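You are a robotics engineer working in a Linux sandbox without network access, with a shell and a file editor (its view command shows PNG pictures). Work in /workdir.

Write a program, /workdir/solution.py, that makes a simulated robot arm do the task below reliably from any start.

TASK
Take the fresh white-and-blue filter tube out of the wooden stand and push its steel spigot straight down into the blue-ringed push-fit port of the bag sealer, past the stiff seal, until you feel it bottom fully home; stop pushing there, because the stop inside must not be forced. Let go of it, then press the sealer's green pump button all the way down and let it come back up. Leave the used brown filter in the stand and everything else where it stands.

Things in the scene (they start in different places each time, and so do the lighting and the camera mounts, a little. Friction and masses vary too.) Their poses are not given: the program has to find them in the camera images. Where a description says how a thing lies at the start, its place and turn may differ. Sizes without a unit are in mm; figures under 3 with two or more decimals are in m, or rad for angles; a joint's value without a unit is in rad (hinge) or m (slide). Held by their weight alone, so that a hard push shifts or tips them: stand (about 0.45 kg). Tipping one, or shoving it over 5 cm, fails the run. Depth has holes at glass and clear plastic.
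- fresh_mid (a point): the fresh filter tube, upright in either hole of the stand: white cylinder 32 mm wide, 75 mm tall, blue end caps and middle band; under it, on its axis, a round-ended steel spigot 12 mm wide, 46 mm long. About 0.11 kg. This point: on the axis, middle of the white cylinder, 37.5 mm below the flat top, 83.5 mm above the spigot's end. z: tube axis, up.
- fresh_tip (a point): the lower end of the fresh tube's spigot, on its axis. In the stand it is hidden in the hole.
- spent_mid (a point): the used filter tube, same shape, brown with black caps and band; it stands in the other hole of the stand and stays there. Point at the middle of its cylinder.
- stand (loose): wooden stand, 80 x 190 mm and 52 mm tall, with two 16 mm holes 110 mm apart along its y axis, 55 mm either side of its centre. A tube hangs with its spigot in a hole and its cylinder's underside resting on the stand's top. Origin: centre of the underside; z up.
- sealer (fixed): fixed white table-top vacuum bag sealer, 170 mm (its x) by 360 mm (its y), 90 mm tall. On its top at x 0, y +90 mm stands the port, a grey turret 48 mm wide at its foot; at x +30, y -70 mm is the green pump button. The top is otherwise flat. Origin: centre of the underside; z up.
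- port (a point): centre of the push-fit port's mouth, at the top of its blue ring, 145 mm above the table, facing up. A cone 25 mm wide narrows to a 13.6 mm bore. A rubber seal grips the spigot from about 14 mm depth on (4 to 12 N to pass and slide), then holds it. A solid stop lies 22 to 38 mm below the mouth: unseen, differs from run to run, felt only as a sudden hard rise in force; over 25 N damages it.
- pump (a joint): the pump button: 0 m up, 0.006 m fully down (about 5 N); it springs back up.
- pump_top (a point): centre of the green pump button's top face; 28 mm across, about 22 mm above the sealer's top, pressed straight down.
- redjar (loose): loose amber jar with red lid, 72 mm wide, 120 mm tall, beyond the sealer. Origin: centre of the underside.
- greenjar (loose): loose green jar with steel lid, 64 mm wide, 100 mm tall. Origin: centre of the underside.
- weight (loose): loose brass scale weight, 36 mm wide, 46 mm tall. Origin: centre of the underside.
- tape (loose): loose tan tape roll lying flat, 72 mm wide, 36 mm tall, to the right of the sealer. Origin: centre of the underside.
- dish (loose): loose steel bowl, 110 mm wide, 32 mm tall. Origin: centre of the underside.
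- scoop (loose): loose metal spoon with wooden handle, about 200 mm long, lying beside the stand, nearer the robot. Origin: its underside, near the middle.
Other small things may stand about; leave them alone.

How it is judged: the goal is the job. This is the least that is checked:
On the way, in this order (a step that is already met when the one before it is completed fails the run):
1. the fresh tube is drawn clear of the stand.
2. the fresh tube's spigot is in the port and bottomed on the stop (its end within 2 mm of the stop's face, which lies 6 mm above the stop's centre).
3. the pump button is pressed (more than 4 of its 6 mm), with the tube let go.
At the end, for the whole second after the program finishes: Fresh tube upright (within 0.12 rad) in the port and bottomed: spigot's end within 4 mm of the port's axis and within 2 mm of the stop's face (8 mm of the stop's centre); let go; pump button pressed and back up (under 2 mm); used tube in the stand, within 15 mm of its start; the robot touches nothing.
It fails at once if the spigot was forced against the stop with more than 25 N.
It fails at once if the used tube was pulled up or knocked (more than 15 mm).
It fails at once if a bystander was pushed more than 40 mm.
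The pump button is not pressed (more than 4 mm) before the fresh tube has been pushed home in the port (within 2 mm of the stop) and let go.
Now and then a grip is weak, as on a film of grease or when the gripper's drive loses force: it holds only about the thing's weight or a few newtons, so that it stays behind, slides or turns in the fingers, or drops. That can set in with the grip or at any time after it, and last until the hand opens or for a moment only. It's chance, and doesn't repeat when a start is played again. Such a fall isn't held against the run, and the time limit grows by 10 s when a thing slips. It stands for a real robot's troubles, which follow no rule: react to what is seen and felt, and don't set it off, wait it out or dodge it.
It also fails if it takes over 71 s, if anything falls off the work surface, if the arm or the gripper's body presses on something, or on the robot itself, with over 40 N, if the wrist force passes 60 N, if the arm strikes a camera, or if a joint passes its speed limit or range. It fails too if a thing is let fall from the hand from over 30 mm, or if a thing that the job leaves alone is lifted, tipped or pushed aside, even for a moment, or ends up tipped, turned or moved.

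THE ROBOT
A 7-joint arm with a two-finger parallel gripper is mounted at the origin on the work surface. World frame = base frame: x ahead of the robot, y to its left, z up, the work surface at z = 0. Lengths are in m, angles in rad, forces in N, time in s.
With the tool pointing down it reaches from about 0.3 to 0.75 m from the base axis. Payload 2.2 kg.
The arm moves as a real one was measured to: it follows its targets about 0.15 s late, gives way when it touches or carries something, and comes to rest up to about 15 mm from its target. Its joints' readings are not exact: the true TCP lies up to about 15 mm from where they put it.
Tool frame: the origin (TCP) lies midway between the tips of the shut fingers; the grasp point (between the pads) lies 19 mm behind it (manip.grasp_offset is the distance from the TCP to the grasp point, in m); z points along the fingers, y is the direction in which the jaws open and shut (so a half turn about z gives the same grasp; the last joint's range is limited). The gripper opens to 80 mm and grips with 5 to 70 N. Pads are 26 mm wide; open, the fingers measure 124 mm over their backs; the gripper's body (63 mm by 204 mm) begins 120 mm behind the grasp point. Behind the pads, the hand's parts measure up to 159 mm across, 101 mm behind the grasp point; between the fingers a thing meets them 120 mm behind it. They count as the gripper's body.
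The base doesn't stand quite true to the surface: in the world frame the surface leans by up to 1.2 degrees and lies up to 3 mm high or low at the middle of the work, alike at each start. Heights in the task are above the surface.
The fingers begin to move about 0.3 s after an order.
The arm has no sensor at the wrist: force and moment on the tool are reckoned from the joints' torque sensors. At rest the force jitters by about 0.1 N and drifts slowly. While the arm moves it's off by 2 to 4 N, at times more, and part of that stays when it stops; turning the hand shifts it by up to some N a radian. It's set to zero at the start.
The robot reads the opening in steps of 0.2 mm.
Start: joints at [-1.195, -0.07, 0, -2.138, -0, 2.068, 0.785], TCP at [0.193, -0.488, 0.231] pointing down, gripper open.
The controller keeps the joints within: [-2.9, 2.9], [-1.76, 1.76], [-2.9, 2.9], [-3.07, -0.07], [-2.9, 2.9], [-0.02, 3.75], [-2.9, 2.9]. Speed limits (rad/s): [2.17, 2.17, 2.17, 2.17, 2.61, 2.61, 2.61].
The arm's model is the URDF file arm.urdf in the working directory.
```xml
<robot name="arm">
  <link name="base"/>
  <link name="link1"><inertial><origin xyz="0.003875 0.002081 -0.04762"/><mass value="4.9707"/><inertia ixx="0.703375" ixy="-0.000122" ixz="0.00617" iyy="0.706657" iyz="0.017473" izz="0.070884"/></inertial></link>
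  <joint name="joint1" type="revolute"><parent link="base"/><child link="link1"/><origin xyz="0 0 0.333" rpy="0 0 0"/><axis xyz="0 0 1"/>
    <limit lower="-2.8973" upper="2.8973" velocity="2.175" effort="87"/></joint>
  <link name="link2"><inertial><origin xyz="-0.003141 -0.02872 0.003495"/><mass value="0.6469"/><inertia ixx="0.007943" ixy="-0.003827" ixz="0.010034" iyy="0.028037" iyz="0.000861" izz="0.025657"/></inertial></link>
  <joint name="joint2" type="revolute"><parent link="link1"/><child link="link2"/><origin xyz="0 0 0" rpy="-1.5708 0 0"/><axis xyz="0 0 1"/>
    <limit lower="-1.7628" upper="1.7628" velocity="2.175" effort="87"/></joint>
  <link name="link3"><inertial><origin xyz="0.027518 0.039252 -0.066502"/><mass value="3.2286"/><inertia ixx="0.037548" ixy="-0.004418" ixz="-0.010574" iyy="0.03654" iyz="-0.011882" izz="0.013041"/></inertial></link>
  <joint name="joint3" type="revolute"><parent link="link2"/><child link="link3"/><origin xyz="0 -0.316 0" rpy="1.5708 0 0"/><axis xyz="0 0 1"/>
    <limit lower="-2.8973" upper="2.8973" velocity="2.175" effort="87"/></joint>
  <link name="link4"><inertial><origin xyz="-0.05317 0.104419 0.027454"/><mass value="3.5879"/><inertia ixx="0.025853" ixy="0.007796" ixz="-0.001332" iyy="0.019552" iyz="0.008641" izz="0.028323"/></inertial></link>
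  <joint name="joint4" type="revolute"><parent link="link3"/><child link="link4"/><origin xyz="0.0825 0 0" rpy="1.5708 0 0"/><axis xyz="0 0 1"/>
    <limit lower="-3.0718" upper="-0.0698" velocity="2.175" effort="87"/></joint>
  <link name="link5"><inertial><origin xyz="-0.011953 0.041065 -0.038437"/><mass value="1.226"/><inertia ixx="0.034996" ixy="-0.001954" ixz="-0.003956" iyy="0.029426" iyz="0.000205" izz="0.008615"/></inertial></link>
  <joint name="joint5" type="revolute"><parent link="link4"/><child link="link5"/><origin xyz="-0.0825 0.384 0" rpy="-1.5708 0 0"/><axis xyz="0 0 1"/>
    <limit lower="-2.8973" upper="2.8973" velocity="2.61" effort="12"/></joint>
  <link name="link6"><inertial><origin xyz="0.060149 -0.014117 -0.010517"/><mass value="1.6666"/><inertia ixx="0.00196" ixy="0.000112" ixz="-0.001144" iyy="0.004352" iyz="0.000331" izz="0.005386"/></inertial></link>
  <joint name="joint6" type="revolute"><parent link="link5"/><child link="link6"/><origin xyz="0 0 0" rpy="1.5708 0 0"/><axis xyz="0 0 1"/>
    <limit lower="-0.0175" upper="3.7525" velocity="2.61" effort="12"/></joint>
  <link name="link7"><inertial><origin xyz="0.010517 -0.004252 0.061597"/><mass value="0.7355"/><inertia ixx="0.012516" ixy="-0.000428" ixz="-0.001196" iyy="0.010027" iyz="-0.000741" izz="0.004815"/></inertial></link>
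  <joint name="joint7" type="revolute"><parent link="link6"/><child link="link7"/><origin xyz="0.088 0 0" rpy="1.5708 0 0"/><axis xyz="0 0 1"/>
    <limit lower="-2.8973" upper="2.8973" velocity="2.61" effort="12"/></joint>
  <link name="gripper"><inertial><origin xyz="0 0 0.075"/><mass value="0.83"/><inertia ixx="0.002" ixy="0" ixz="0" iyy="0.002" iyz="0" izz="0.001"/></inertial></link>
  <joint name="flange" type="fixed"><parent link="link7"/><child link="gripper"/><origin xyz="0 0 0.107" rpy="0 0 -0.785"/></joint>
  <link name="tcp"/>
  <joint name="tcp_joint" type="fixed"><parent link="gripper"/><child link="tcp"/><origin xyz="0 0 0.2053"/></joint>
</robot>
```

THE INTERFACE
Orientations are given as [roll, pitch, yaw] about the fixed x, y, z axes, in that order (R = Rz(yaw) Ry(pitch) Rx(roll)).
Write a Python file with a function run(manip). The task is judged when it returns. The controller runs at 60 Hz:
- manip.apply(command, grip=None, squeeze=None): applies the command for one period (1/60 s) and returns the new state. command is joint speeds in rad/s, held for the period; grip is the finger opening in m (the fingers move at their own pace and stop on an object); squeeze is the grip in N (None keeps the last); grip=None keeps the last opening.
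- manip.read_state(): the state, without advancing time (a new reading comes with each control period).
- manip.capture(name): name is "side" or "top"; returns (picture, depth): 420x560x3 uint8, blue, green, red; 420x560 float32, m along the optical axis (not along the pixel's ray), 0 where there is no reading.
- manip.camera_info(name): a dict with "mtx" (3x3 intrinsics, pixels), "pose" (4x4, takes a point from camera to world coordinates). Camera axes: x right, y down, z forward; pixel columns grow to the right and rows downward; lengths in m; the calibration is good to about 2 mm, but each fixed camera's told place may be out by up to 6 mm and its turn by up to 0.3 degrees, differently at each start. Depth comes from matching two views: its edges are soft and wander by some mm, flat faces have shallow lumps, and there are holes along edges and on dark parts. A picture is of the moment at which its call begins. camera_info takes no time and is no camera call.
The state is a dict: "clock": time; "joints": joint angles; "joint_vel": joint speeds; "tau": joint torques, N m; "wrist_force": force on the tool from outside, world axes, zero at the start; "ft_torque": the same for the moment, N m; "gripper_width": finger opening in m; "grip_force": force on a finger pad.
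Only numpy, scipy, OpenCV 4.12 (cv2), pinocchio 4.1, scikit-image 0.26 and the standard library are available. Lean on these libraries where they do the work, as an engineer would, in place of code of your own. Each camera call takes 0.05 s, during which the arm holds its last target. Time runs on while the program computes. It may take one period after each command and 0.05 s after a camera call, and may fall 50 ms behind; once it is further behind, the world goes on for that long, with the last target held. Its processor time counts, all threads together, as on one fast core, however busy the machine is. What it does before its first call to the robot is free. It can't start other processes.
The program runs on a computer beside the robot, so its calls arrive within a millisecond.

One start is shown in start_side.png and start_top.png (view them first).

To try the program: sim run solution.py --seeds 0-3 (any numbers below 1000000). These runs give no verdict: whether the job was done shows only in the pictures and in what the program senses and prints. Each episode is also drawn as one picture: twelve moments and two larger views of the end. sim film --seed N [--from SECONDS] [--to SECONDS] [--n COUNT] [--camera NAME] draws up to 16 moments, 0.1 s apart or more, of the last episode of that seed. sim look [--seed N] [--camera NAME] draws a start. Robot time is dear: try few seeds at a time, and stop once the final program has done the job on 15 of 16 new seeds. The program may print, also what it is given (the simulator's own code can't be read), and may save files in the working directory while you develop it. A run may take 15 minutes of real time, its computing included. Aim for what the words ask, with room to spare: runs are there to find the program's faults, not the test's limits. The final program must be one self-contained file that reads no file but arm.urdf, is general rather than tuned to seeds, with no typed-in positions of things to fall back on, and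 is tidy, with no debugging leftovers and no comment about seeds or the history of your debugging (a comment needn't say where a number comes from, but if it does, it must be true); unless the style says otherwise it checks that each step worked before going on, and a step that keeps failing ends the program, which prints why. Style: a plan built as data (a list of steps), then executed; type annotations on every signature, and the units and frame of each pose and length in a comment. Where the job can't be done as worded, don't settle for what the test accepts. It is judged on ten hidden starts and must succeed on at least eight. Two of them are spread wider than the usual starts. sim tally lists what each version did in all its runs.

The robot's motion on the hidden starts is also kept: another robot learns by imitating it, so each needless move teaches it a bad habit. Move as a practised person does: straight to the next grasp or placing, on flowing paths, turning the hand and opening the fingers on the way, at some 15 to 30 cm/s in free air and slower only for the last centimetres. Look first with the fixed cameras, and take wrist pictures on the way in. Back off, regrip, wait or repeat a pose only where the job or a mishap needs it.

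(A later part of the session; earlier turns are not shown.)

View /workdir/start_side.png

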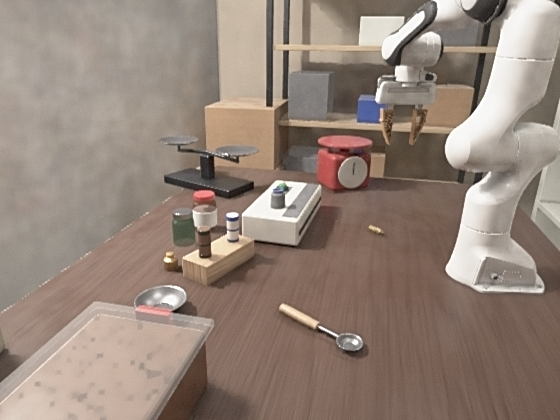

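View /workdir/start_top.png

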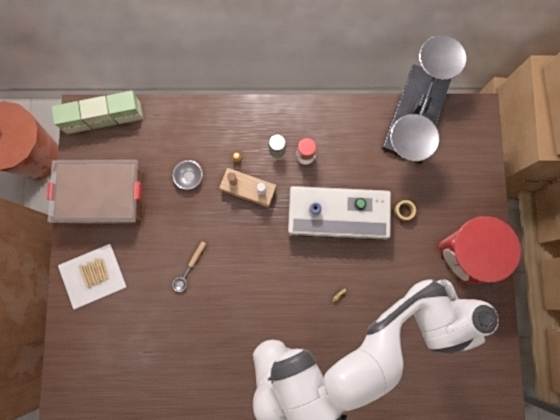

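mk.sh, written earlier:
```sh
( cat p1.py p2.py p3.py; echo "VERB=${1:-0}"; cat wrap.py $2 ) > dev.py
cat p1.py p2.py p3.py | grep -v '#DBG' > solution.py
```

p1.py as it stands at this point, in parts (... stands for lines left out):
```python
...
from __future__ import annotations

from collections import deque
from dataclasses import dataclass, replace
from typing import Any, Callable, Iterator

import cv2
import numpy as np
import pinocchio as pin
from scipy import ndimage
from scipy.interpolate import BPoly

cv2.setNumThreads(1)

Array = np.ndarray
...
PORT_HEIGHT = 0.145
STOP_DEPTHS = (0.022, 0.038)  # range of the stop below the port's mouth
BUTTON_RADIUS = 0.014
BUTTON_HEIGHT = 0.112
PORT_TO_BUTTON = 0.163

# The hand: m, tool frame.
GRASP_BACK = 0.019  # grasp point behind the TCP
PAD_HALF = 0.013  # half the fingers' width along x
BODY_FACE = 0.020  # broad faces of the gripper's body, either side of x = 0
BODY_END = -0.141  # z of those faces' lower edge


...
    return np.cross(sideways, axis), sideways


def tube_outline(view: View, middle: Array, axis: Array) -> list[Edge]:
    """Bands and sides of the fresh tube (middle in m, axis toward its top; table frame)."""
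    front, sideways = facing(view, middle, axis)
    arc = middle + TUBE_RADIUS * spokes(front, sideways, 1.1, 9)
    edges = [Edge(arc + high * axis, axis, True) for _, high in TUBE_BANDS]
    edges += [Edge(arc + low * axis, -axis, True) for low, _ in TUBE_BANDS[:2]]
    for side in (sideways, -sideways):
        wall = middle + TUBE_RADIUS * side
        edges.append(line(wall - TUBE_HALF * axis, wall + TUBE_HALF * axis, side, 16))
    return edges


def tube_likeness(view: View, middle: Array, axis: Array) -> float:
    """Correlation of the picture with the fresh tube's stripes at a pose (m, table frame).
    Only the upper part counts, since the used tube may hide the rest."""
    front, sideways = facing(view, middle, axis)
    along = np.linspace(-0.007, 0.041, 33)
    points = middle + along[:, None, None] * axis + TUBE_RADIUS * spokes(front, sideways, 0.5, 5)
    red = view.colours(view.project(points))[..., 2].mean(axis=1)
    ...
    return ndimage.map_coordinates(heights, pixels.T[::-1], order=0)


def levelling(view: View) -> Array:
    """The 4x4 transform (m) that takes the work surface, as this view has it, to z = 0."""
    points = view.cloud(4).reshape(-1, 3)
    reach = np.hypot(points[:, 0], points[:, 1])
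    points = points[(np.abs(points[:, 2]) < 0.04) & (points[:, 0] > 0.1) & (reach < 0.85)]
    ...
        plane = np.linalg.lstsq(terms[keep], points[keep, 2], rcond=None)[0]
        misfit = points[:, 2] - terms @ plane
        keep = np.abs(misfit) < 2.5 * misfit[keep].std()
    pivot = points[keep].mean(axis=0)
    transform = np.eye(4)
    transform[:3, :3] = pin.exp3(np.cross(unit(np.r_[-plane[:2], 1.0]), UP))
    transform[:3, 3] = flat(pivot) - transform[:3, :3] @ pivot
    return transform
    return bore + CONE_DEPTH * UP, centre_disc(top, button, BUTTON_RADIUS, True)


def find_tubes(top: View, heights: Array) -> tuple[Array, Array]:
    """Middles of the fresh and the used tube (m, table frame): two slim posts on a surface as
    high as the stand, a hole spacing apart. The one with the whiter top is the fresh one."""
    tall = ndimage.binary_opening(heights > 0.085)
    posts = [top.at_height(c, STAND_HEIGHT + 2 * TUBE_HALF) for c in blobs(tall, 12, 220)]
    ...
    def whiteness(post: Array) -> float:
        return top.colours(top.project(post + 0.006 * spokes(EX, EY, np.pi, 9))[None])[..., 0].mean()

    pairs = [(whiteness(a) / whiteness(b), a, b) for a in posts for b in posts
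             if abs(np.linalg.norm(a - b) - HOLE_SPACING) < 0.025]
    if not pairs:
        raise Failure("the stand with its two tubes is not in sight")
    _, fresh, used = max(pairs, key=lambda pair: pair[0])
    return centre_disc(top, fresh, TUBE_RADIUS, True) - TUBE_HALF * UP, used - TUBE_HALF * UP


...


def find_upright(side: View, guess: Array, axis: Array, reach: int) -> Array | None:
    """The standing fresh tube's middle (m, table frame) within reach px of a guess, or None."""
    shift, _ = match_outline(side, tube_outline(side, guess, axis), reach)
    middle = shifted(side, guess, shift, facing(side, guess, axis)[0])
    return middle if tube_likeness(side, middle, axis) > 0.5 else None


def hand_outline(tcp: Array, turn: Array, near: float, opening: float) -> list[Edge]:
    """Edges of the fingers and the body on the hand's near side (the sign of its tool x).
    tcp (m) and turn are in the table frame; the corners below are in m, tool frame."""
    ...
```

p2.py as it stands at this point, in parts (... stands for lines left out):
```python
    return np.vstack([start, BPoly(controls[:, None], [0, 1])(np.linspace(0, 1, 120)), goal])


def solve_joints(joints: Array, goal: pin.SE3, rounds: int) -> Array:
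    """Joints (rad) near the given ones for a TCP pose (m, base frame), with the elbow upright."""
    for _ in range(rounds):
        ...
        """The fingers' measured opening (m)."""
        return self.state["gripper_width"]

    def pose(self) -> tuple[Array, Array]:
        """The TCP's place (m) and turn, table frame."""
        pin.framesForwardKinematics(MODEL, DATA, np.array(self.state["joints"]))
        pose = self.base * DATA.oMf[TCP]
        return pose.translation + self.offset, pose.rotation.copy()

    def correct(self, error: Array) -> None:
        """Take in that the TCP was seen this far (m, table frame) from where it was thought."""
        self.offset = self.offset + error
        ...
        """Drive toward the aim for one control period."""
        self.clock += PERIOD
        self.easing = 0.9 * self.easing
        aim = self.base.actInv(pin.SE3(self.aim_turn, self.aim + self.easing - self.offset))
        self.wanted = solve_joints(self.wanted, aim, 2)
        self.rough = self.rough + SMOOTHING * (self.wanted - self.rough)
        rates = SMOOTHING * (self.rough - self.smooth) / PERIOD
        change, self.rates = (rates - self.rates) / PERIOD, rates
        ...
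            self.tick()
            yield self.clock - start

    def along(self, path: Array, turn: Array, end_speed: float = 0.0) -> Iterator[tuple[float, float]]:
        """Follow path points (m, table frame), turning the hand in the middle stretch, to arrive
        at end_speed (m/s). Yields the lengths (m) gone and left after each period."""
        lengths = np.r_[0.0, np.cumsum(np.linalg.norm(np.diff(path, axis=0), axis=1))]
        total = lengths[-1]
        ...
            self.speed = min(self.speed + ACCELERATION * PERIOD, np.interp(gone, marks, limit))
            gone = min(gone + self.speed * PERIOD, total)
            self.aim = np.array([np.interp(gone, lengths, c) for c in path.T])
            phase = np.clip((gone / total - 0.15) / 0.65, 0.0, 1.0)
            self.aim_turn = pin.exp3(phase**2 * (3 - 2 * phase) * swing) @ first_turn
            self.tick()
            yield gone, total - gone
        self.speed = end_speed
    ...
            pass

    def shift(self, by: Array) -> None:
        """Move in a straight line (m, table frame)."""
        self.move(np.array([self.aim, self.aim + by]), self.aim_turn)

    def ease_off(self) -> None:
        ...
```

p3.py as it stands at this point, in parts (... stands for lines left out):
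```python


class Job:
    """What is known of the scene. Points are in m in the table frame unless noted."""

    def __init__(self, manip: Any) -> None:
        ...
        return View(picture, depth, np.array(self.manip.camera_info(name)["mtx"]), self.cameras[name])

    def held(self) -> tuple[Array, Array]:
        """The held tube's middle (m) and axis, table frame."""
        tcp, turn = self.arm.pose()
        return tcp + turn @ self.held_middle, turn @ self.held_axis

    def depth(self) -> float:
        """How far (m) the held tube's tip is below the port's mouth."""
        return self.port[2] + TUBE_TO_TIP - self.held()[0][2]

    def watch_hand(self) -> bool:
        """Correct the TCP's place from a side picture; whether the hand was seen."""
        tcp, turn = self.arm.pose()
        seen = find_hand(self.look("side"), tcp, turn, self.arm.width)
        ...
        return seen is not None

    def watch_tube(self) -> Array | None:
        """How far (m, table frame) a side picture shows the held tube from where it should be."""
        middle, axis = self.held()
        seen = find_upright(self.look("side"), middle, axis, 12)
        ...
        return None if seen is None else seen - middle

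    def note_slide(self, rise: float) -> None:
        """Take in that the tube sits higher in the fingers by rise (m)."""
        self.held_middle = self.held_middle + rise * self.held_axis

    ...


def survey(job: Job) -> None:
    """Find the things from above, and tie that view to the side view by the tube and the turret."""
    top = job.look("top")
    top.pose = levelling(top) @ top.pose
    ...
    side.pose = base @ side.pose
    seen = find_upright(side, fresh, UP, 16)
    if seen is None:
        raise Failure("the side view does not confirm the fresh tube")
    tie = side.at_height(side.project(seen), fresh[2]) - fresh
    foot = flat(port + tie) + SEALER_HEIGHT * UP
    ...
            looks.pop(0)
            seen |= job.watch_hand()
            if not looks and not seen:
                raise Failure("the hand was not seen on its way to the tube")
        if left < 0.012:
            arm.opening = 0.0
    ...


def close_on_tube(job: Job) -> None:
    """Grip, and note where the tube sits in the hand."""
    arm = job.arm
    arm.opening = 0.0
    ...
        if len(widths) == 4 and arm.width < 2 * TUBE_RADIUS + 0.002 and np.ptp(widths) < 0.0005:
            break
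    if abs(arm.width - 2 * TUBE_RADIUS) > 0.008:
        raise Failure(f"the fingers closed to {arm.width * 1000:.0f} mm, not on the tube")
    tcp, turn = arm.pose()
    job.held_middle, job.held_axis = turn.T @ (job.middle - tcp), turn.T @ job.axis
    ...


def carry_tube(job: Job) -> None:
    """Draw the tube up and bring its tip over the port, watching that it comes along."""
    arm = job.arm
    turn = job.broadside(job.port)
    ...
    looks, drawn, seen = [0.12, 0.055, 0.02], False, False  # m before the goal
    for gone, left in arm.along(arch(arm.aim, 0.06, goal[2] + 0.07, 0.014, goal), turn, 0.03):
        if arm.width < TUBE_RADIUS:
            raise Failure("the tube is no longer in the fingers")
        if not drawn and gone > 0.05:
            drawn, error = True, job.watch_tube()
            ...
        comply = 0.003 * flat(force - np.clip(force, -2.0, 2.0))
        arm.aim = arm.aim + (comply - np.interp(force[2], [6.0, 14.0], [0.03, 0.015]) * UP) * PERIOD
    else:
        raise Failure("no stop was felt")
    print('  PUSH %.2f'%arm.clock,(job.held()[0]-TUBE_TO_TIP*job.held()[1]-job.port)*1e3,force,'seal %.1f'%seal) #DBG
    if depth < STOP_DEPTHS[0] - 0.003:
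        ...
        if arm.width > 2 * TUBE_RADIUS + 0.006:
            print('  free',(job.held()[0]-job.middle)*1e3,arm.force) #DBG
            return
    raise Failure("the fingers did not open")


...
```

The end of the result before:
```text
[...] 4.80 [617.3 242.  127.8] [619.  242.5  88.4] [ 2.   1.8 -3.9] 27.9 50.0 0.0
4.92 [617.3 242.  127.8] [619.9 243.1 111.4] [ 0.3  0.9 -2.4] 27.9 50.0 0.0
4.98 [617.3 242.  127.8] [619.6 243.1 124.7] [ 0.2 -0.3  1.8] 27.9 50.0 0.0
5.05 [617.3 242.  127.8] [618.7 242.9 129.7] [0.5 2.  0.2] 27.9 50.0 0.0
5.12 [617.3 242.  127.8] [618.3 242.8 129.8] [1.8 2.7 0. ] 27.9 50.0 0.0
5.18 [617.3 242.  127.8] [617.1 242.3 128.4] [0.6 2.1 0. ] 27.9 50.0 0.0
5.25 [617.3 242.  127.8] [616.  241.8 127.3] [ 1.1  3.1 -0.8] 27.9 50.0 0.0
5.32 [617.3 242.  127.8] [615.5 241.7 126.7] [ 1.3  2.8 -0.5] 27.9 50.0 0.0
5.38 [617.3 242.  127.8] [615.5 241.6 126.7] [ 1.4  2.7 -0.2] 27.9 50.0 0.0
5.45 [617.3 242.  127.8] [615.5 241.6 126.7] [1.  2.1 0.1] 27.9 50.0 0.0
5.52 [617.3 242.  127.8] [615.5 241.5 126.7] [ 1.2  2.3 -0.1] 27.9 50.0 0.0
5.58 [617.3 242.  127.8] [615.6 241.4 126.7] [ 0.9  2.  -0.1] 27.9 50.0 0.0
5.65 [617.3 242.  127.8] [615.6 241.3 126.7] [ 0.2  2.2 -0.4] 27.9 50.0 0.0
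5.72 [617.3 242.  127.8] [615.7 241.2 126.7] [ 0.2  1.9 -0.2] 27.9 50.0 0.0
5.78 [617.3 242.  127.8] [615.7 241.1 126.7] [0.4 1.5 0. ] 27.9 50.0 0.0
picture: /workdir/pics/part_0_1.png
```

View /workdir/pics/part_0_1.png

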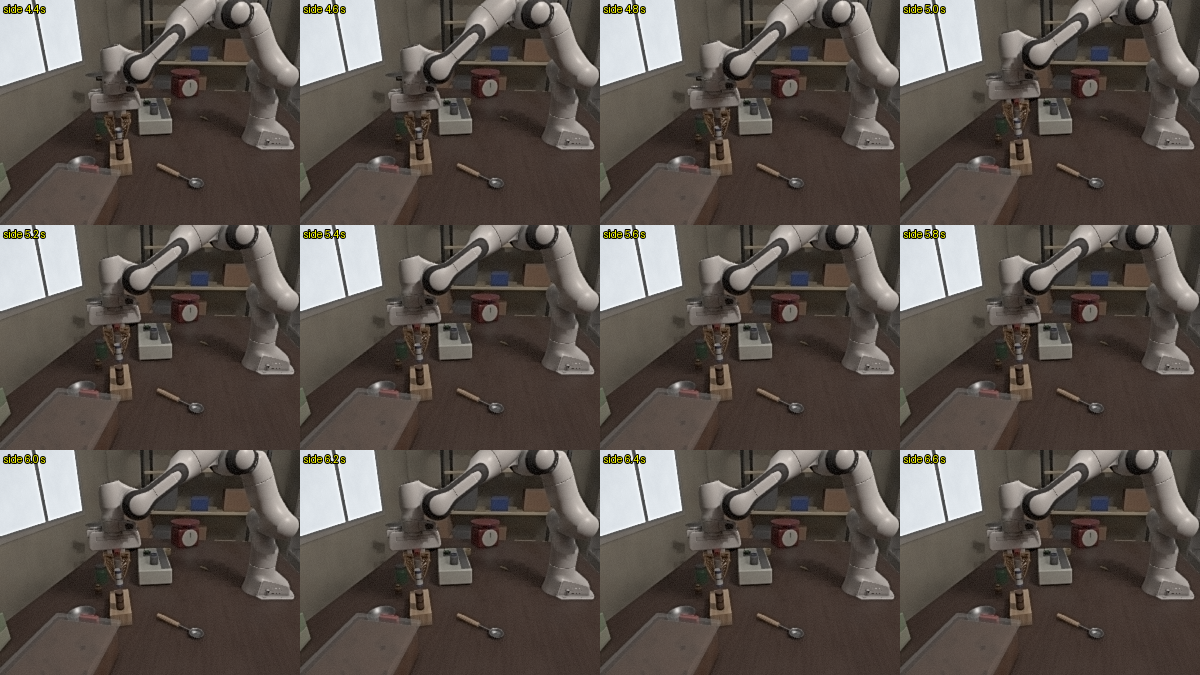

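```bash
cd /workdir; python3 - <<'E'
s=open('p1.py').read()
s=s.replace("BODY_END = -0.141","BODY_END = -0.143").replace("BUTTON_HEIGHT = 0.112\n","BUTTON_HEIGHT = 0.112\nBUTTON_TRAVEL = 0.006\n")
s=s.replace("dataclass, replace","dataclass").replace("from scipy.interpolate import BPoly\n","from scipy.interpolate import BPoly\nfrom scipy.spatial import KDTree\n")
s=s.replace("from typing","from itertools import product\nfrom typing")
s=s.replace('''def tube_likeness(view: View, middle: Array, axis: Array) -> float:''','''def tube_likeness(view: View, middle: Array, axis: Array, span: tuple[float, float]) -> float:''')
s=s.replace('''(m, table frame).
    Only the upper part counts, since the used tube may hide the rest."""''','''(m, table frame),
    over a span of its length (m from the middle toward the top)."""''').replace("np.linspace(-0.007, 0.041, 33)","np.linspace(*span, 40)")
s=s.replace('''of a guess, or None."""''','''of a guess, or None.
    Only the upper part must look right, since the used tube may hide the rest."""''').replace("tube_likeness(side, middle, axis) >","tube_likeness(side, middle, axis, (-0.007, 0.041)) >")
s=s.replace('def hand_outline','''def find_lying(top: View, before: Array) -> tuple[Array, Array] | None:
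    """Middle (m) and axis, table frame, of the fresh tube lying where the picture has changed."""
    change = cv2.GaussianBlur(cv2.absdiff(top.picture, before).max(axis=2), (0, 0), 2.0)
    heights = np.nan_to_num(top.cloud()[..., 2])
    levels = np.array([0.0, STAND_HEIGHT, SEALER_HEIGHT])
    best, found = 0.0, None
    for pixel in blobs(change > 22, 90, 1500):
        col, row = pixel.astype(int)
        back = np.percentile(heights[max(row - 3, 0):row + 4, max(col - 3, 0):col + 4], 70)
        level = levels[np.abs(back - 0.027 - levels).argmin()]
        guess = top.at_height(pixel, level + TUBE_RADIUS)
        for axis in spokes(EX, EY, np.pi, 61)[1:]:
            shift, clarity = match_outline(top, tube_outline(top, guess, axis, False), 8)
            middle = shifted(top, guess, shift, UP)
            likeness = tube_likeness(top, middle, axis, (-0.036, 0.036))
            if likeness > 0.6 and likeness * clarity > best:
                best, found = likeness * clarity, (middle, axis)
    return found


def hand_outline''')
s=s.replace('''def tube_outline(view: View, middle: Array, axis: Array) -> list[Edge]:''','''def tube_outline(view: View, middle: Array, axis: Array, top_in_sight: bool) -> list[Edge]:''')
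s=s.replace('''for _, high in TUBE_BANDS]
''','''for _, high in TUBE_BANDS]
    edges[0].brightens = top_in_sight
''').replace("tube_outline(side, guess, axis)","tube_outline(side, guess, axis, True)")
open('p1.py','w').write(s)

s=open('p2.py').read()
s=s.replace('''    def pose(self) -> tuple[Array, Array]:
        """The TCP's place (m) and turn, table frame."""
        pin.framesForwardKinematics(MODEL, DATA, np.array(self.state["joints"]))
''','''    def pose(self, joints: Array | None = None) -> tuple[Array, Array]:
        """The TCP's place (m) and turn, table frame, now or at the given joints (rad)."""
        joints = np.array(self.state["joints"]) if joints is None else joints
        pin.framesForwardKinematics(MODEL, DATA, joints)
''')
s=s.replace('''    def correct(''','''    def solve(self, joints: Array, place: Array, turn: Array, rounds: int) -> Array:
        """Joints (rad) near the given ones for a TCP pose (m, table frame), elbow upright."""
        goal = self.base.actInv(pin.SE3(turn, place - self.offset))
        for _ in range(rounds):
            jacobian = pin.computeFrameJacobian(MODEL, DATA, joints, TCP, pin.LOCAL_WORLD_ALIGNED)
            pose = pin.updateFramePlacement(MODEL, DATA, TCP)
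            rows = np.vstack([jacobian, 0.1 * np.eye(7)[2]])
            error = np.r_[goal.translation - pose.translation,
                          pin.log3(goal.rotation @ pose.rotation.T), -0.1 * joints[2]]
            change = np.linalg.solve(rows.T @ rows + 1e-4 * np.eye(7), rows.T @ error)
            joints = np.clip(joints + change / max(1.0, np.abs(change).max() / 0.4),
                             MODEL.lowerPositionLimit + 0.1, MODEL.upperPositionLimit - 0.1)
        return joints

    def posture(self, place: Array, turn: Array) -> Array | None:
        """Joints (rad) for a TCP pose (m, table frame); None if the arm can't take it with ease."""
        start = np.array([np.arctan2(place[1], place[0]), 0.2, 0.0, -2.0, 0.0, 2.2, 0.0])
        twist = self.pose(start)[1].T @ turn[:, 1]
        start[6] = np.arctan2(-twist[0], twist[1])
        joints = self.solve(start, place, turn, 20)
        got, got_turn = self.pose(joints)
        met = np.allclose(got, place, atol=1e-3) and np.allclose(got_turn, turn, atol=1e-2)
        return joints if met and joints[5] < 3.0 else None  # the wrist locks when it is straight

    def correct(''')
a=s.index('def solve_joints');s=s[:a]+s[s.index('class Arm'):]
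s=s.replace('''        aim = self.base.actInv(pin.SE3(self.aim_turn, self.aim + self.easing - self.offset))
        self.wanted = solve_joints(self.wanted, aim, 2)
''','''        self.wanted = self.solve(self.wanted, self.aim + self.easing, self.aim_turn, 2)
''')
s=s.replace('''    def along(''','''    def wait(self, seconds: float) -> None:
        for _ in self.during(seconds):
            pass

    def along(''')
s+='''
    def swing(self, joints: Array) -> None:
        """Go to a posture (rad) by turning all joints evenly."""
        start = self.wanted
        seconds = 0.6 + max(np.abs(joints - start).max() / 1.0,
                            np.linalg.norm(self.pose(joints)[0] - self.aim) / 0.22)
        for gone in self.during(seconds):
            self.wanted = start + (joints - start) * ease(gone / seconds)
            self.aim, self.aim_turn = self.pose(self.wanted)

    def halt(self) -> None:
        """Brake smoothly out of a path."""
        velocity = (self.pose(self.wanted + self.rates * PERIOD)[0] - self.pose(self.wanted)[0]) / PERIOD
        for gone in self.during(0.5):
            self.aim = self.aim + velocity * PERIOD * max(0.0, 1.0 - gone / 0.15)
        self.speed = 0.0
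'''
s=s.replace('''            phase = np.clip((gone / total - 0.15) / 0.65, 0.0, 1.0)
            self.aim_turn = pin.exp3(phase**2 * (3 - 2 * phase) * swing) @ first_turn
''','''            self.aim_turn = pin.exp3(ease((gone / total - 0.15) / 0.65) * swing) @ first_turn
''').replace('def arch(','''def ease(phase: float) -> float:
    """A smooth rise from 0 to 1."""
    phase = min(max(phase, 0.0), 1.0)
    return phase**2 * (3 - 2 * phase)


def arch(''')
open('p2.py','w').write(s)
E
cat > p3.py <<'E'


# ---------------------------------------------------------------- the job

GRASP_ABOVE = 0.006  # m from the standing tube's middle up to the grasp point
FREE_HEIGHT = 0.30  # m, table frame: a TCP this high can turn the tube over anything on the table
TRIES = 4  # failures of one step that end the program


class Job:
    """What is known of the scene. Points are in m in the table frame unless noted."""

    def __init__(self, manip: Any) -> None:
        self.manip = manip
        self.cameras = {name: np.array(manip.camera_info(name)["pose"]) for name in ("top", "side")}
        self.depth_scales = {"top": 1.0, "side": 1.0}
        self.arm: Arm
        self.home: Array  # joints at the start, rad
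        self.first_picture: Array  # from above, with the arm there
        self.port: Array  # centre of the mouth
        self.button: Array  # centre of the top
        self.rest: Array  # middle of the fresh tube in the stand
        self.middle: Array  # middle of the fresh tube where it last was out of the hand
        self.axis = UP  # its axis there, toward its top
        self.held_middle = np.zeros(3)  # the same two while it is held, tool frame
        self.held_axis = -UP
        self.free_force = np.zeros(3)  # reading while sinking with nothing touched, N
        self.askew = False  # whether the tube may sit crooked in the fingers
        self.slid = 0.0  # m that the tube has moved up in the fingers during this push
        self.misses = 0  # pushes that did not find the bore

    def look(self, name: str) -> View:
        picture, depth = self.manip.capture(name)
        mtx = np.array(self.manip.camera_info(name)["mtx"])
        return View(picture, depth * self.depth_scales[name], mtx, self.cameras[name])

    def held(self) -> tuple[Array, Array]:
        """The held tube's middle (m) and axis, table frame."""
        tcp, turn = self.arm.pose()
        return tcp + turn @ self.held_middle, turn @ self.held_axis

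    def depth(self) -> float:
        """How far (m) the held tube's tip is below the port's mouth."""
        return self.port[2] + TUBE_TO_TIP - self.held()[0][2]

    def watch_hand(self) -> bool:
        """Correct the TCP's place from a side picture; whether the hand was seen."""
        tcp, turn = self.arm.pose()
        seen = find_hand(self.look("side"), tcp, turn, self.arm.width)
        if seen is not None:
            self.arm.correct(seen - tcp)
        if VERB: print('  hand %.2f'%self.arm.clock, seen is not None and (seen-tcp)*1e3) #DBG
        return seen is not None

    def watch_tube(self) -> Array | None:
        """How far (m, table frame) a side picture shows the held tube from where it should be."""
        middle, axis = self.held()
        seen = find_upright(self.look("side"), middle, axis, 18)
        if VERB or seen is None or abs(seen-middle).max()>.0045: print('  tube %.2f'%self.arm.clock, seen is not None and (seen-middle)*1e3, '%.1f %.1f'%(self.arm.width*1e3,self.arm.state['grip_force'])) #DBG
        return None if seen is None else seen - middle

    def note_slide(self, rise: float) -> None:
        """Take in that the tube sits higher in the fingers by rise (m)."""
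        self.held_middle = self.held_middle + rise * self.held_axis
        self.slid += rise

    def away(self, point: Array) -> Array:
        """Level unit vector from the side camera toward a point (m, table frame)."""
        return unit(flat(point - self.cameras["side"][:3, 3]))

    def broadside(self, point: Array) -> Array:
        """The hand's turn, pointing down over a point (m, table frame), that shows both fingers
        to the side camera; of the two such turns, the one nearer the present."""
        ahead = self.away(point)
        ahead *= np.sign(ahead @ self.arm.aim_turn[:, 0])
        return np.column_stack([ahead, np.cross(ahead, UP), -UP])

    def leaning(self, held_axis: Array) -> Array:
        """The hand's turn (table frame) that stands a tube held aslant (axis in the tool frame)
        upright over the port, the hand leaning away from the side camera."""
        ahead = self.away(self.port) * -np.sign(held_axis[0])
        lean = np.arctan2(-held_axis[0], -held_axis[2])
        return np.column_stack([ahead, np.cross(ahead, UP), -UP]) @ pin.exp3(-lean * EY)


def survey(job: Job) -> None:
    """Find the things from above, and tie that view to the side view by the tube and the turret."""
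    top = job.look("top")
    scale = top.eye[2] / (top.eye[2] - fit_surface(top)[0][2])  # its told height beats its depth
    top.depth = top.depth * scale
    top.pose = levelling(top) @ top.pose
    heights = np.nan_to_num(top.cloud()[..., 2])
    port, button = find_sealer(top, heights)
    fresh = find_fresh(top, heights)
    side = job.look("side")
    base = levelling(side)
    side.pose = base @ side.pose
    seen = find_upright(side, fresh, UP, 16)
    if seen is None:
        raise Failure("the side view does not confirm the fresh tube")
    tie = side.at_height(side.project(seen), fresh[2]) - fresh
    foot = flat(port + tie) + SEALER_HEIGHT * UP
    shift, _ = match_outline(side, turret_outline(side, foot), 3)
    beside = flat(shifted(side, foot, shift, facing(side, foot, UP)[0]) - foot)
    top.pose[:3, 3] += tie
    job.cameras, job.depth_scales["top"] = {"top": top.pose, "side": side.pose}, scale
    job.port, job.button = port + tie + beside, button + tie + beside
    job.rest = job.middle = fresh + tie
    job.arm = Arm(job.manip, base)
    job.home, job.first_picture = job.arm.target, top.picture
    job.manip.arm=job.arm;job.manip.job=job;print('  scene',job.rest*1e3,job.port*1e3,tie*1e3,beside*1e3,'%.4f'%scale) #DBG


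def take_tube(job: Job) -> None:
    """Bring the fingers around the tube, as it stands or lies, and close on it."""
    if job.axis[2] > 0.5:
        reach_standing(job)
    else:
        reach_lying(job)
    close_on_tube(job)


def reach_standing(job: Job) -> None:
    """Come down around the standing tube, steering by the side view."""
    arm = job.arm
    goal = job.middle + (GRASP_ABOVE - GRASP_BACK) * UP
    arm.opening = 0.066
    if np.linalg.norm(flat(goal - arm.aim)) < 0.01:
        job.watch_hand()
        arm.shift(goal - arm.aim)
        return
    looks, seen = [0.16, 0.11, 0.075], False  # m before the goal
    for _, left in arm.along(arch(arm.aim, 0.0, 0.25, 0.07, goal), job.broadside(goal)):
        if looks and left < looks[0]:
            looks.pop(0)
            seen |= job.watch_hand()
            if not looks and not seen:
                raise Failure("the hand was not seen on its way to the tube")
        if left < 0.012:
            arm.opening = 0.0


def close_on_tube(job: Job) -> None:
    """Grip, and note where the tube sits in the hand."""
    arm = job.arm
    arm.opening = 0.0
    widths: deque[float] = deque(maxlen=4)
    for _ in arm.during(1.5):
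        widths.append(arm.width)
        if len(widths) == 4 and arm.width < 2 * TUBE_RADIUS + 0.002 and np.ptp(widths) < 0.0005:
            break
    if abs(arm.width - 2 * TUBE_RADIUS) > 0.01:
        raise Failure(f"the fingers closed to {arm.width * 1000:.0f} mm, not on the tube")
    tcp, turn = arm.pose()
    job.held_middle = turn.T @ (job.middle - tcp) * (1, 0, 1)  # the jaws centre it
    job.held_axis = unit(turn.T @ job.axis * (1, 0, 1))
    job.askew = job.axis[2] < 0.5
    print('  grip %.2f'%arm.clock,job.held_middle*1e3,job.held_axis*1e3,arm.force,'%.1f %.1f'%(arm.width*1e3,arm.state['grip_force'])) #DBG


def open_fingers(arm: Arm, opening: float, enough: float) -> None:
    """Order an opening (m) and wait until the fingers are far enough (m) apart."""
    arm.opening = opening
    if not any(arm.width > enough for _ in arm.during(1.5)):
        raise Failure("the fingers did not open")


def carry_tube(job: Job) -> None:
    """Draw the tube up and bring its tip over the port, watching that it comes along."""
    arm = job.arm
    turn = job.broadside(job.port)
    if abs(job.held_axis[0]) > 0.3:
        turn = stand_tube_up(job)
    goal = job.port + (TUBE_TO_TIP + 0.006) * UP - turn @ job.held_middle
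    rise = max(0.0, job.rest[2] + 0.06 - job.held()[0][2])
    looks = [0.2, 0.12, 0.055, 0.02]  # m before the goal
    errors: list[Array] = []  # m, table frame
    drawn = rise == 0.0
    for gone, left in arm.along(arch(arm.aim, rise, goal[2] + 0.07, 0.014, goal), turn, 0.03):
        if arm.width < TUBE_RADIUS:
            raise Failure("the tube is no longer in the fingers")
        job.askew |= arm.state["grip_force"] < SQUEEZE / 3
        if not drawn and gone > 0.05:
            drawn, error = True, job.watch_tube()
            if error is not None and error[2] < -0.005:
                raise Failure("the tube slipped on its way out of the stand")
        if looks and left < looks[0]:
            looks = [mark for mark in looks if mark < left]
            error = job.watch_tube()
            if error is not None:
                errors.append(error)
                arm.correct(error)
            elif not looks:
                raise Failure("the tube is not seen upright in the fingers")
    sunk = -sum(error[2] for error in errors)
    if sunk > 0.006:  # too much for an error of the arm: the tube has slid
        arm.offset, arm.aim = arm.offset + sunk * UP, arm.aim + sunk * UP
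        job.note_slide(-sunk)
        job.askew = True


def push_home(job: Job) -> None:
    """Seat the tube. One held crooked can bind like the stop, so that is gripped and felt anew."""
    push_to_stop(job)
    if job.askew:
        regrip(job)
        push_to_stop(job)


def push_to_stop(job: Job) -> None:
    """Push down through the seal, yielding sideways, until the force rises well above the seal's."""
    arm = job.arm
    free: deque[Array] = deque(maxlen=20)  # readings before contact, N
    record: list[tuple[float, float]] = []  # depth (m) and push (N), period by period
    job.slid, next_look = 0.0, 0.021  # m

    def check_slide() -> None:
        error = job.watch_tube()
        if error is not None and abs(error[2]) > 0.003:
            job.note_slide(error[2])

    for _ in arm.during(8.0):
        depth = job.depth()
        if depth < 0.0 and abs(arm.force[2] - (free[0] if free else arm.force)[2]) < 3.0:
            free.append(arm.force)
            job.free_force = np.mean(free, axis=0)
        force = arm.force - job.free_force
        arm.load = max(force[2], 0.0) if depth > 0.003 or force[2] > 4.0 else None
        record.append((depth, force[2]))
        seal = max((push for at, push in record if at < depth - 0.003), default=0.0)
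        if len(record)%8==0 and VERB>1: print('  %.2f'%arm.clock,(job.held()[0]-TUBE_TO_TIP*job.held()[1]-job.port)*1e3,force) #DBG
        if depth < CONE_DEPTH:
            enough = 12.0
        elif depth < STOP_DEPTHS[0]:
            enough = MOST_PUSH
        else:
            enough = min(max(seal + 5.0, 15.0), MOST_PUSH)
        if force[2] > enough:
            break
        if depth > next_look:
            check_slide()
            next_look = job.depth() + 0.006
        if job.slid > 0.008 or job.depth() > STOP_DEPTHS[1] + 0.007 or arm.width < TUBE_RADIUS:
            raise Failure("the tube slid in the fingers")
        sideways = 0.003 * flat(force - np.clip(force, -2.0, 2.0))  # m/s
        arm.aim = arm.aim + (sideways - np.interp(force[2], [6.0, 14.0], [0.03, 0.018]) * UP) * PERIOD
    else:
        raise Failure("no stop was felt")
    print('  PUSH %.2f'%arm.clock,(job.held()[0]-TUBE_TO_TIP*job.held()[1]-job.port)*1e3,force,'seal %.1f'%seal,'last4N %.2f'%(1e3*(depth-[d for d,f in record if f<force[2]-3.5 or d==record[0][0]][-1]))) #DBG
    arm.ease_off()
    check_slide()
    if job.depth() < STOP_DEPTHS[0] - 0.002:
        raise Failure(f"the spigot stuck {job.depth() * 1000:.0f} mm deep")


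def let_go(job: Job) -> None:
    job.middle, job.axis = job.held()[0], UP
    open_fingers(job.arm, 0.055, 2 * TUBE_RADIUS + 0.003)


def press_pump(job: Job) -> None:
    """Rise clear of the tube, shut the fingers on the way, press the button to its end, lift off."""
    arm = job.arm
    goal = job.button + 0.008 * UP
    if np.linalg.norm(flat(goal - arm.aim)) > 2 * BUTTON_RADIUS:
        clear = job.middle[2] + TUBE_HALF + 0.008 + PAD_HALF * abs(arm.aim_turn[2, 0])
        rise = clear - arm.aim[2]
        for gone, _ in arm.along(arch(arm.aim, rise, clear + 0.03, 0.02, goal), job.broadside(goal), 0.03):
            if gone > rise:
                arm.opening = 0.0
    else:
        arm.move(np.array([arm.aim, goal]), arm.aim_turn, 0.03)
    free = [arm.force]  # readings before contact, N
    for _ in arm.during(3.0):
        sunk = job.button[2] - arm.pose()[0][2]
        if sunk < -0.004:
            free.append(arm.force)
        push = arm.force[2] - np.mean(free, axis=0)[2]
        arm.load = max(push, 0.0) if sunk > -0.004 else None
        if push > 11.0 or sunk > BUTTON_TRAVEL + 0.008:
            break
        arm.aim = arm.aim - 0.03 * PERIOD * UP
    print('  PRESS',(arm.pose()[0]-job.button)*1e3,'%.1f'%push) #DBG
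    arm.ease_off()
    arm.shift(0.04 * UP)
    if push <= 11.0 or abs(sunk - BUTTON_TRAVEL) > 0.005:
        raise Failure(f"the button's end was not felt ({push:.0f} N at {sunk * 1000:.0f} mm)")


def check_result(job: Job) -> None:
    """See that the tube still stands as deep in the port as it was pushed."""
    seen = find_upright(job.look("side"), job.middle, UP, 6)
    print('  final',seen is not None and (seen-job.middle)*1e3) #DBG
    if seen is None or seen[2] - job.middle[2] > 0.004:
        raise Failure("the tube is not seen seated in the port")


# ---------------------------------------------------------------- mishaps

def regrip(job: Job) -> None:
    """Open just clear of the tube standing in the port, make up for its slide, and grip afresh."""
    arm = job.arm
    job.middle, job.axis = job.held()[0], UP
    open_fingers(arm, 2 * TUBE_RADIUS + 0.01, 2 * TUBE_RADIUS + 0.004)
    arm.shift(job.slid * UP)
    close_on_tube(job)


def hand_clearance(heap: KDTree, heights: Array, tcp: Array, turn: Array, opening: float) -> float:
    """Least height (m) of the hand at a pose (m, table frame) over the things beneath it, given
    as a tree of their points' x and y and those points' heights."""
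    fingers = [(x, side * (opening / 2 + 0.4 * back), -back) for x in (-PAD_HALF, PAD_HALF)
               for side in (-1, 1) for back in np.linspace(0.0, 0.1, 8)]
    body = product((-0.032, 0.0, 0.032), np.linspace(-0.105, 0.105, 13), (-0.14, -0.17, -0.2))
    wrist = product((-0.06, 0.06), np.linspace(-0.06, 0.06, 7), (-0.22, -0.25, -0.28))
    points = tcp + np.array([*fingers, *body, *wrist]) @ turn.T
    under = heap.query_ball_point(points[:, :2], np.where(np.arange(len(points)) < len(fingers), 0.005, 0.02))
    return min((p[2] - heights[near].max() for p, near in zip(points, under) if near), default=1.0)


def reach_lying(job: Job) -> None:
    """Come down around the lying tube with the hand aslant, so that it can then be stood up."""
    arm = job.arm
    arm.opening = 0.052
    ground = job.middle[2] - TUBE_RADIUS
    top = job.look("top")
    top.depth = cv2.medianBlur(top.depth.astype(np.float32), 5)
    points = top.cloud().reshape(-1, 3)
    points = points[(points[:, 2] > ground + 0.022) & (points[:, 2] < FREE_HEIGHT)]
    offsets = flat(points - job.middle)
    along = np.clip(offsets @ job.axis, -TUBE_TO_TIP, TUBE_HALF)
    apart = np.linalg.norm(offsets - along[:, None] * job.axis, axis=1)
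    points = points[(apart > TUBE_RADIUS + 0.008) & (apart < 0.3)]
    heap = KDTree(points[:, :2])
    options = []
    for slant, flip in product((0.8, 0.65, 0.5, 0.35, 0.2, 0.05), (1.0, -1.0)):
        ahead, jaws = -np.cos(slant) * UP - np.sin(slant) * job.axis, flip * np.cross(UP, job.axis)
        turn = np.column_stack([np.cross(jaws, ahead), jaws, ahead])
        tcp = flat(job.middle) - 0.015 * job.axis + (ground + PAD_HALF * np.sin(slant)) * UP
        postures = [arm.posture(flat(tcp) + FREE_HEIGHT * UP, turn), arm.posture(tcp, turn),
                    arm.posture(flat(job.port) + FREE_HEIGHT * UP, job.leaning(turn.T @ job.axis))]
        room = hand_clearance(heap, points[:, 2], tcp, turn, arm.opening)
        if VERB: print('  option',slant,flip,'%.3f'%room,postures) #DBG
        if room > 0.004 and all(joints is not None for joints in postures):
            options.append((min(room, 0.03) + 0.02 * slant, postures[0], tcp))
    if not options:
        raise Failure("the fallen tube lies where the hand can't take it safely")
    _, above, tcp = max(options, key=lambda option: option[0])
    arm.swing(above)
    arm.move(np.array([arm.aim, tcp + 0.015 * UP]), arm.aim_turn, 0.02)
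    free = [arm.force[2]]  # N
    for _ in arm.during(2.0):
        if arm.pose()[0][2] > tcp[2] + 0.01:
            free.append(arm.force[2])
        if arm.force[2] - np.mean(free) > 4.5:
            break
        arm.aim = arm.aim - 0.02 * PERIOD * UP
    early = arm.pose()[0][2] - tcp[2]  # the touch shows how high the fingertips really are
    print('  touch',(arm.pose()[0]-tcp)*1e3) #DBG
    if abs(early) > 0.012:
        raise Failure("the fingers did not get down beside the fallen tube")
    arm.offset = arm.offset - early * UP
    arm.aim, arm.speed = tcp + 0.002 * UP, 0.0


def stand_tube_up(job: Job) -> Array:
    """Lift a tube held aslant and turn it upright high over the port; gives the hand's turn."""
    arm = job.arm
    turn = job.leaning(job.held_axis)
    joints = arm.posture(flat(job.port) + FREE_HEIGHT * UP, turn)
    if joints is None:
        raise Failure("the arm can't stand the tube upright over the port")
    arm.shift((FREE_HEIGHT - arm.aim[2]) * UP)
    if arm.width > TUBE_RADIUS:
        arm.swing(joints)
        job.watch_hand()
    return turn


def regain_tube(job: Job) -> str:
    """Find out where a tube that slipped has got to, and get ready to take it again."""
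    arm = job.arm
    arm.halt()
    error = job.watch_tube() if TUBE_RADIUS < arm.width < 2 * TUBE_RADIUS + 0.004 else None
    if error is not None:
        job.note_slide(error[2])
        if np.linalg.norm(flat(job.held()[0] - job.rest)) > 0.01:
            job.askew = True
            return "carry"
        free = arm.force[2]
        for _ in arm.along(np.array([arm.aim, job.rest - arm.aim_turn @ job.held_middle]), arm.aim_turn):
            arm.speed = min(arm.speed, 0.08)
            if arm.force[2] - free > 8.0:
                break
        arm.ease_off()
    elif arm.width > TUBE_RADIUS and arm.opening == 0.0 and job.held()[0][2] > job.middle[2] + 0.08:
        return "carry"  # something is held too high to let it fall
    open_fingers(arm, 0.066, 0.045)
    job.middle, job.axis = job.rest, UP
    seen = find_upright(job.look("side"), job.rest, UP, 5)
    if seen is not None and abs(seen[2] - job.rest[2]) < 0.004:
        job.rest = job.middle = job.rest + flat(seen - job.rest)
        return "take"
    arm.shift(max(0.0, 0.25 - arm.aim[2]) * UP)
    arm.swing(job.home)  # out of the top camera's way
    for _ in range(8):
        found = find_lying(job.look("top"), job.first_picture)
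        print('  lying %.2f'%arm.clock,found and (found[0]*1e3,found[1]*100)) #DBG
        if found is not None:
            still = np.linalg.norm(found[0] - job.middle) < 0.002
            job.middle, job.axis = found
            if still:
                return "take"
        arm.wait(0.6)
    raise Failure("the fallen tube is not seen lying still")


def free_spigot(job: Job) -> str:
    """After a push that failed: grip afresh in the bore, or lift off the rim and aim beside."""
    arm = job.arm
    arm.ease_off()
    if arm.width < TUBE_RADIUS:
        return regain_tube(job)
    if job.depth() > CONE_DEPTH + 0.002:
        regrip(job)
        return "push"
    job.misses += 1
    aside = 0.007 * job.misses * (-1) ** job.misses  # m along the side view, which sees that worst
    job.port, job.askew = job.port + aside * job.away(job.port), True
    arm.shift((job.depth() + 0.008) * UP)
    arm.shift(flat(job.port - arm.aim_turn @ job.held_middle - arm.aim))
    return "push"


def aim_again(job: Job) -> str:
    job.arm.wait(0.2)
    job.watch_hand()
    return "press"


# ---------------------------------------------------------------- the plan

@dataclass(frozen=True)
class Step:
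    name: str
    action: Callable[[Job], None]  # raises Failure unless it has worked
    recover: Callable[[Job], str] | None = None  # names the step to go on with; None: this one


PLAN = [
    Step("survey", survey),
    Step("take", take_tube, regain_tube),
    Step("carry", carry_tube, regain_tube),
    Step("push", push_home, free_spigot),
    Step("let go", let_go),
    Step("press", press_pump, aim_again),
    Step("check", check_result),
]


def execute(plan: list[Step], job: Job) -> None:
    """Run the steps in order; raises Failure if one keeps failing or can't be recovered from."""
    names = [step.name for step in plan]
    failures = dict.fromkeys(names, 0)
    index = 0
    while index < len(plan):
        step = plan[index]
        try:
            step.action(job)
            index += 1
        except Failure as failure:
            print(f"{step.name}: {failure}")
            failures[step.name] += 1
            if failures[step.name] == TRIES:
                raise Failure(f"'{step.name}' failed {TRIES} times: {failure}") from failure
            if step.recover:
                index = names.index(step.recover(job))


def run(manip: Any) -> None:
    try:
        execute(PLAN, Job(manip))
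        print("done: the tube is home and the pump button has been pressed")
    except Failure as failure:
        print(f"giving up: {failure}")
E
python3 - <<'E'
s=open('/workdir/p1.py').read()
s=s.replace('''def levelling(view: View) -> Array:
    """The 4x4 transform (m) that takes the work surface, as this view has it, to z = 0."""
''','''def fit_surface(view: View) -> tuple[Array, Array]:
    """Centre (m) and normal of the work surface before the robot, in the frame of the view's pose."""
''').replace('''    pivot = points[keep].mean(axis=0)
''','''    return points[keep].mean(axis=0), unit(np.r_[-plane[:2], 1.0])


def levelling(view: View) -> Array:
    """The 4x4 transform (m) that takes the work surface, as this view has it, to z = 0."""
    pivot, normal = fit_surface(view)
''').replace("np.cross(unit(np.r_[-plane[:2], 1.0]), UP)","np.cross(normal, UP)")
s=s.replace('''def find_tubes(top: View, heights: Array) -> tuple[Array, Array]:
    """Middles of the fresh and the used tube (m, table frame): two slim posts on a surface as
    high as the stand, a hole spacing apart. The one with the whiter top is the fresh one."""''','''def find_fresh(top: View, heights: Array) -> Array:
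    """The fresh tube's middle (m, table frame). The tubes are two slim posts, a hole spacing
    apart, on a surface as high as the stand; the fresh one has the whiter top."""''')
s=s.replace("whiteness(b), a, b) for","whiteness(b), a) for").replace("_, fresh, used = max","_, fresh = max").replace(", used - TUBE_HALF * UP","")
open('/workdir/p1.py','w').write(s)
s=open('/workdir/p3.py').read().replace("TRIES = 4","MOST_PUSH = 18.5  # N: well over the stiffest seal, well under what damages the stop\nTRIES = 4")
open('/workdir/p3.py','w').write(s)
E
sh mk.sh 0; sim run dev.py --seeds 3-10 | grep -v drawn
```

```text
seed 3: ran (18.22 s)
  peaks (forces smoothed over 0.04 s; joint_speed as a share of its limit): {'wrist_N': 16.53, 'joint_speed': 0.39}
  printed:
    key 0.25947
      scene [551.2 338.1  89.5] [ 576.5 -113.6  145. ] [1.7 3.  0. ] [-3.5 -0.9  0. ] 1.0085
      grip 4.63 [ -0.5  -0.  -11.5] [    4.4     0.  -1000. ] [-1.8 -1.6  0.9] 29.3 49.9
      tube 4.98 [ -2.8  -1.1 -13.6] 30.7 7.3
    carry: the tube slipped on its way out of the stand
      grip 7.95 [ -0.2  -0.  -12.2] [    0.6     0.  -1000. ] [ 0.3 -0.9 -0.6] 28.1 50.0
      PUSH 12.50 [  1.3  -2.6 -27.4] [ 0.2 -1.4 16.4] seal 11.3 last4N 0.24
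      PRESS [-0.4  1.1 -5.5] 11.5
      final [-0.5 -0.1  0.2]
    done: the tube is home and the pump button has been pressed
seed 4: ran (17.89 s, 0.07 s of it while the program computed)
  peaks (forces smoothed over 0.04 s; joint_speed as a share of its limit): {'wrist_N': 17.33, 'joint_speed': 0.36}
  printed:
    key 0.23604
      scene [526.7 218.   89.5] [526.3 -34.8 145. ] [ 6.2 -0.8  0. ] [2.4 0.5 0. ] 1.0025
      grip 4.23 [ -0.7  -0.  -11.2] [    2.6     0.  -1000. ] [1.3 0.9 3.4] 29.3 49.9
      tube 7.60 [  0.2   0.2 -31.9] 29.1 50.0
    push: the tube slid in the fingers
      grip 9.40 [ 0.3  0.  -8.5] [   -2.8    -0.  -1000. ] [0.8 1.6 2.3] 29.4 50.0
      tube 9.42 [-1.2 -0.2 32.5] 29.4 50.0
    push: the tube slid in the fingers
      grip 11.22 [-0.1  0.  -9.3] [    0.3    -0.  -1000. ] [-0.   2.3  0.3] 29.1 50.0
      PUSH 12.13 [  1.4  -1.5 -23.6] [ 0.7  2.1 15.2] seal 0.0 last4N 0.22
      PRESS [-0.5 -0.6 -8.2] 11.2
      final [-1.3 -0.3 -0.2]
    done: the tube is home and the pump button has been pressed
seed 5: ran (14.58 s)
  peaks (forces smoothed over 0.04 s; joint_speed as a share of its limit): {'wrist_N': 16.0, 'joint_speed': 0.44}
  printed:
    key 0.24481
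      scene [667.  222.   89.5] [517.8 -98.1 145. ] [-0.9  1.5  0. ] [3.  0.6 0. ] 1.0029
      grip 4.47 [  0.1  -0.  -11.3] [    0.6     0.  -1000. ] [ 2.  -1.3  3. ] 29.3 49.9
      PUSH 8.88 [  0.7  -1.5 -33.6] [-0.3  0.3 16.4] seal 11.1 last4N 0.12
      PRESS [-0.6  0.8 -6. ] 11.1
      final [-0.6 -0.1  0.7]
    done: the tube is home and the pump button has been pressed
seed 6: ran (13.54 s, 0.11 s of it while the program computed)
  peaks (forces smoothed over 0.04 s; joint_speed as a share of its limit): {'wrist_N': 17.18, 'joint_speed': 0.36}
  printed:
    key 0.27200
      scene [480.9  93.6  89.5] [549.1 -88.6 145. ] [1.6 4.8 0. ] [-0.8 -0.2  0. ] 0.9995
      grip 3.85 [ -0.5  -0.  -11.3] [    2.1     0.  -1000. ] [ 0.7 -1.4  0.5] 29.3 50.0
      PUSH 7.72 [  1.3  -1.9 -28.1] [ 0.  -1.8 17.8] seal 12.8 last4N 0.15
      PRESS [ 0.3  2.1 -7.4] 11.2
      final [-1.5 -0.3 -0.3]
    done: the tube is home and the pump button has been pressed
seed 7: ran (13.62 s, 0.06 s of it while the program computed)
  peaks (forces smoothed over 0.04 s; joint_speed as a share of its limit): {'wrist_N': 12.15, 'joint_speed': 0.35}
  printed:
    key 0.23158
      scene [629.2 195.   89.5] [566.2 -30.8 145. ] [-0.6 10.7 -0. ] [-0.9 -0.2  0. ] 0.9963
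      grip 4.33 [  0.   -0.  -11.4] [    0.4     0.  -1000. ] [-0.2 -0.2  1.6] 29.3 49.9
      tube 7.97 [ -1.4  -0.3 -28. ] 27.9 50.0
    push: the tube slid in the fingers
      grip 9.75 [ 1.4  0.  -6.6] [   -3.6    -0.  -1000. ] [-0.4 -1.2  0.9] 28.2 49.9
      tube 9.77 False 28.2 49.9
    push: the tube slid in the fingers
      grip 10.97 [ 2.6  0.  -6.6] [   -3.8    -0.  -1000. ] [0.6 0.5 0.4] 28.2 50.0
      tube 10.98 False 28.2 50.0
    push: the tube slid in the fingers
      grip 12.20 [ 2.3  0.  -6.6] [   -0.     0. -1000.] [ 2.7 -1.5 -0.6] 28.2 50.0
      tube 12.22 False 28.2 50.0
    push: the tube slid in the fingers
    giving up: 'push' failed 4 times: the tube slid in the fingers
seed 8: ran (18.3 s, 0.05 s of it while the program computed)
  peaks (forces smoothed over 0.04 s; joint_speed as a share of its limit): {'wrist_N': 14.53, 'joint_speed': 0.38}
  printed:
    key 0.26686
      scene [507.5 269.1  89.5] [508.7 -39.6 145. ] [-2.9 -3.6  0. ] [0.6 0.1 0. ] 1.0045
      grip 4.37 [ -0.6  -0.  -11.4] [    2.1     0.  -1000. ] [0.7 2.1 0.9] 29.3 49.9
      tube 7.97 [ -1.4  -0.1 -31.4] 29.3 49.9
    push: the tube slid in the fingers
      grip 9.75 [ 0.4  0.  -5.8] [   -2.5    -0.  -1000. ] [0.2 2.4 0.8] 29.4 49.9
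      tube 9.77 [-0.7 -0.1 32.3] 29.4 49.9
    push: the tube slid in the fingers
      grip 11.55 [-0.2  0.  -6.7] [    0.2    -0.  -1000. ] [-1.1  2.7 -2.4] 29.1 50.0
      PUSH 12.58 [  2.1  -1.  -31.7] [ 0.9 -0.1 15.1] seal 9.0 last4N 1.12
      PRESS [-0.6 -0.3 -7.8] 11.0
      final [-1.7 -0.3 -0.3]
    done: the tube is home and the pump button has been pressed
seed 9: ran (14.18 s)
  peaks (forces smoothed over 0.04 s; joint_speed as a share of its limit): {'wrist_N': 18.33, 'joint_speed': 0.33}
  printed:
    key 0.24536
      scene [599.7 213.2  89.5] [558.8 -87.5 145. ] [-5.1  4.4  0. ] [1.5 0.3 0. ] 1.0063
      grip 4.33 [ -0.3  -0.  -11.2] [    1.3     0.  -1000. ] [0.2 1.7 0.1] 29.3 49.9
      PUSH 8.47 [  0.4  -1.4 -26. ] [-1.9 -2.3 17.9] seal 12.8 last4N 0.18
      PRESS [-0.5  1.  -5.4] 11.2
      final [-0.7 -0.1  0.2]
    done: the tube is home and the pump button has been pressed
seed 10: ran (13.57 s)
  peaks (forces smoothed over 0.04 s; joint_speed as a share of its limit): {'wrist_N': 16.1, 'joint_speed': 0.37}
  printed:
    key 0.27186
      scene [476.  133.2  89.5] [595.5 -96.7 145. ] [0.9 3.8 0. ] [1.9 0.5 0. ] 1.0007
      grip 3.90 [ -0.6  -0.  -11.2] [    2.2     0.  -1000. ] [0.6 0.2 2.3] 29.3 49.9
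      PUSH 7.85 [  1.9  -3.  -28.1] [-1.9 -2.1 16.8] seal 11.6 last4N 0.18
      PRESS [-0.1  1.6 -6.4] 11.2
      final [-1.9 -0.5 -0.1]
    done: the tube is home and the pump button has been pressed
8 run
```

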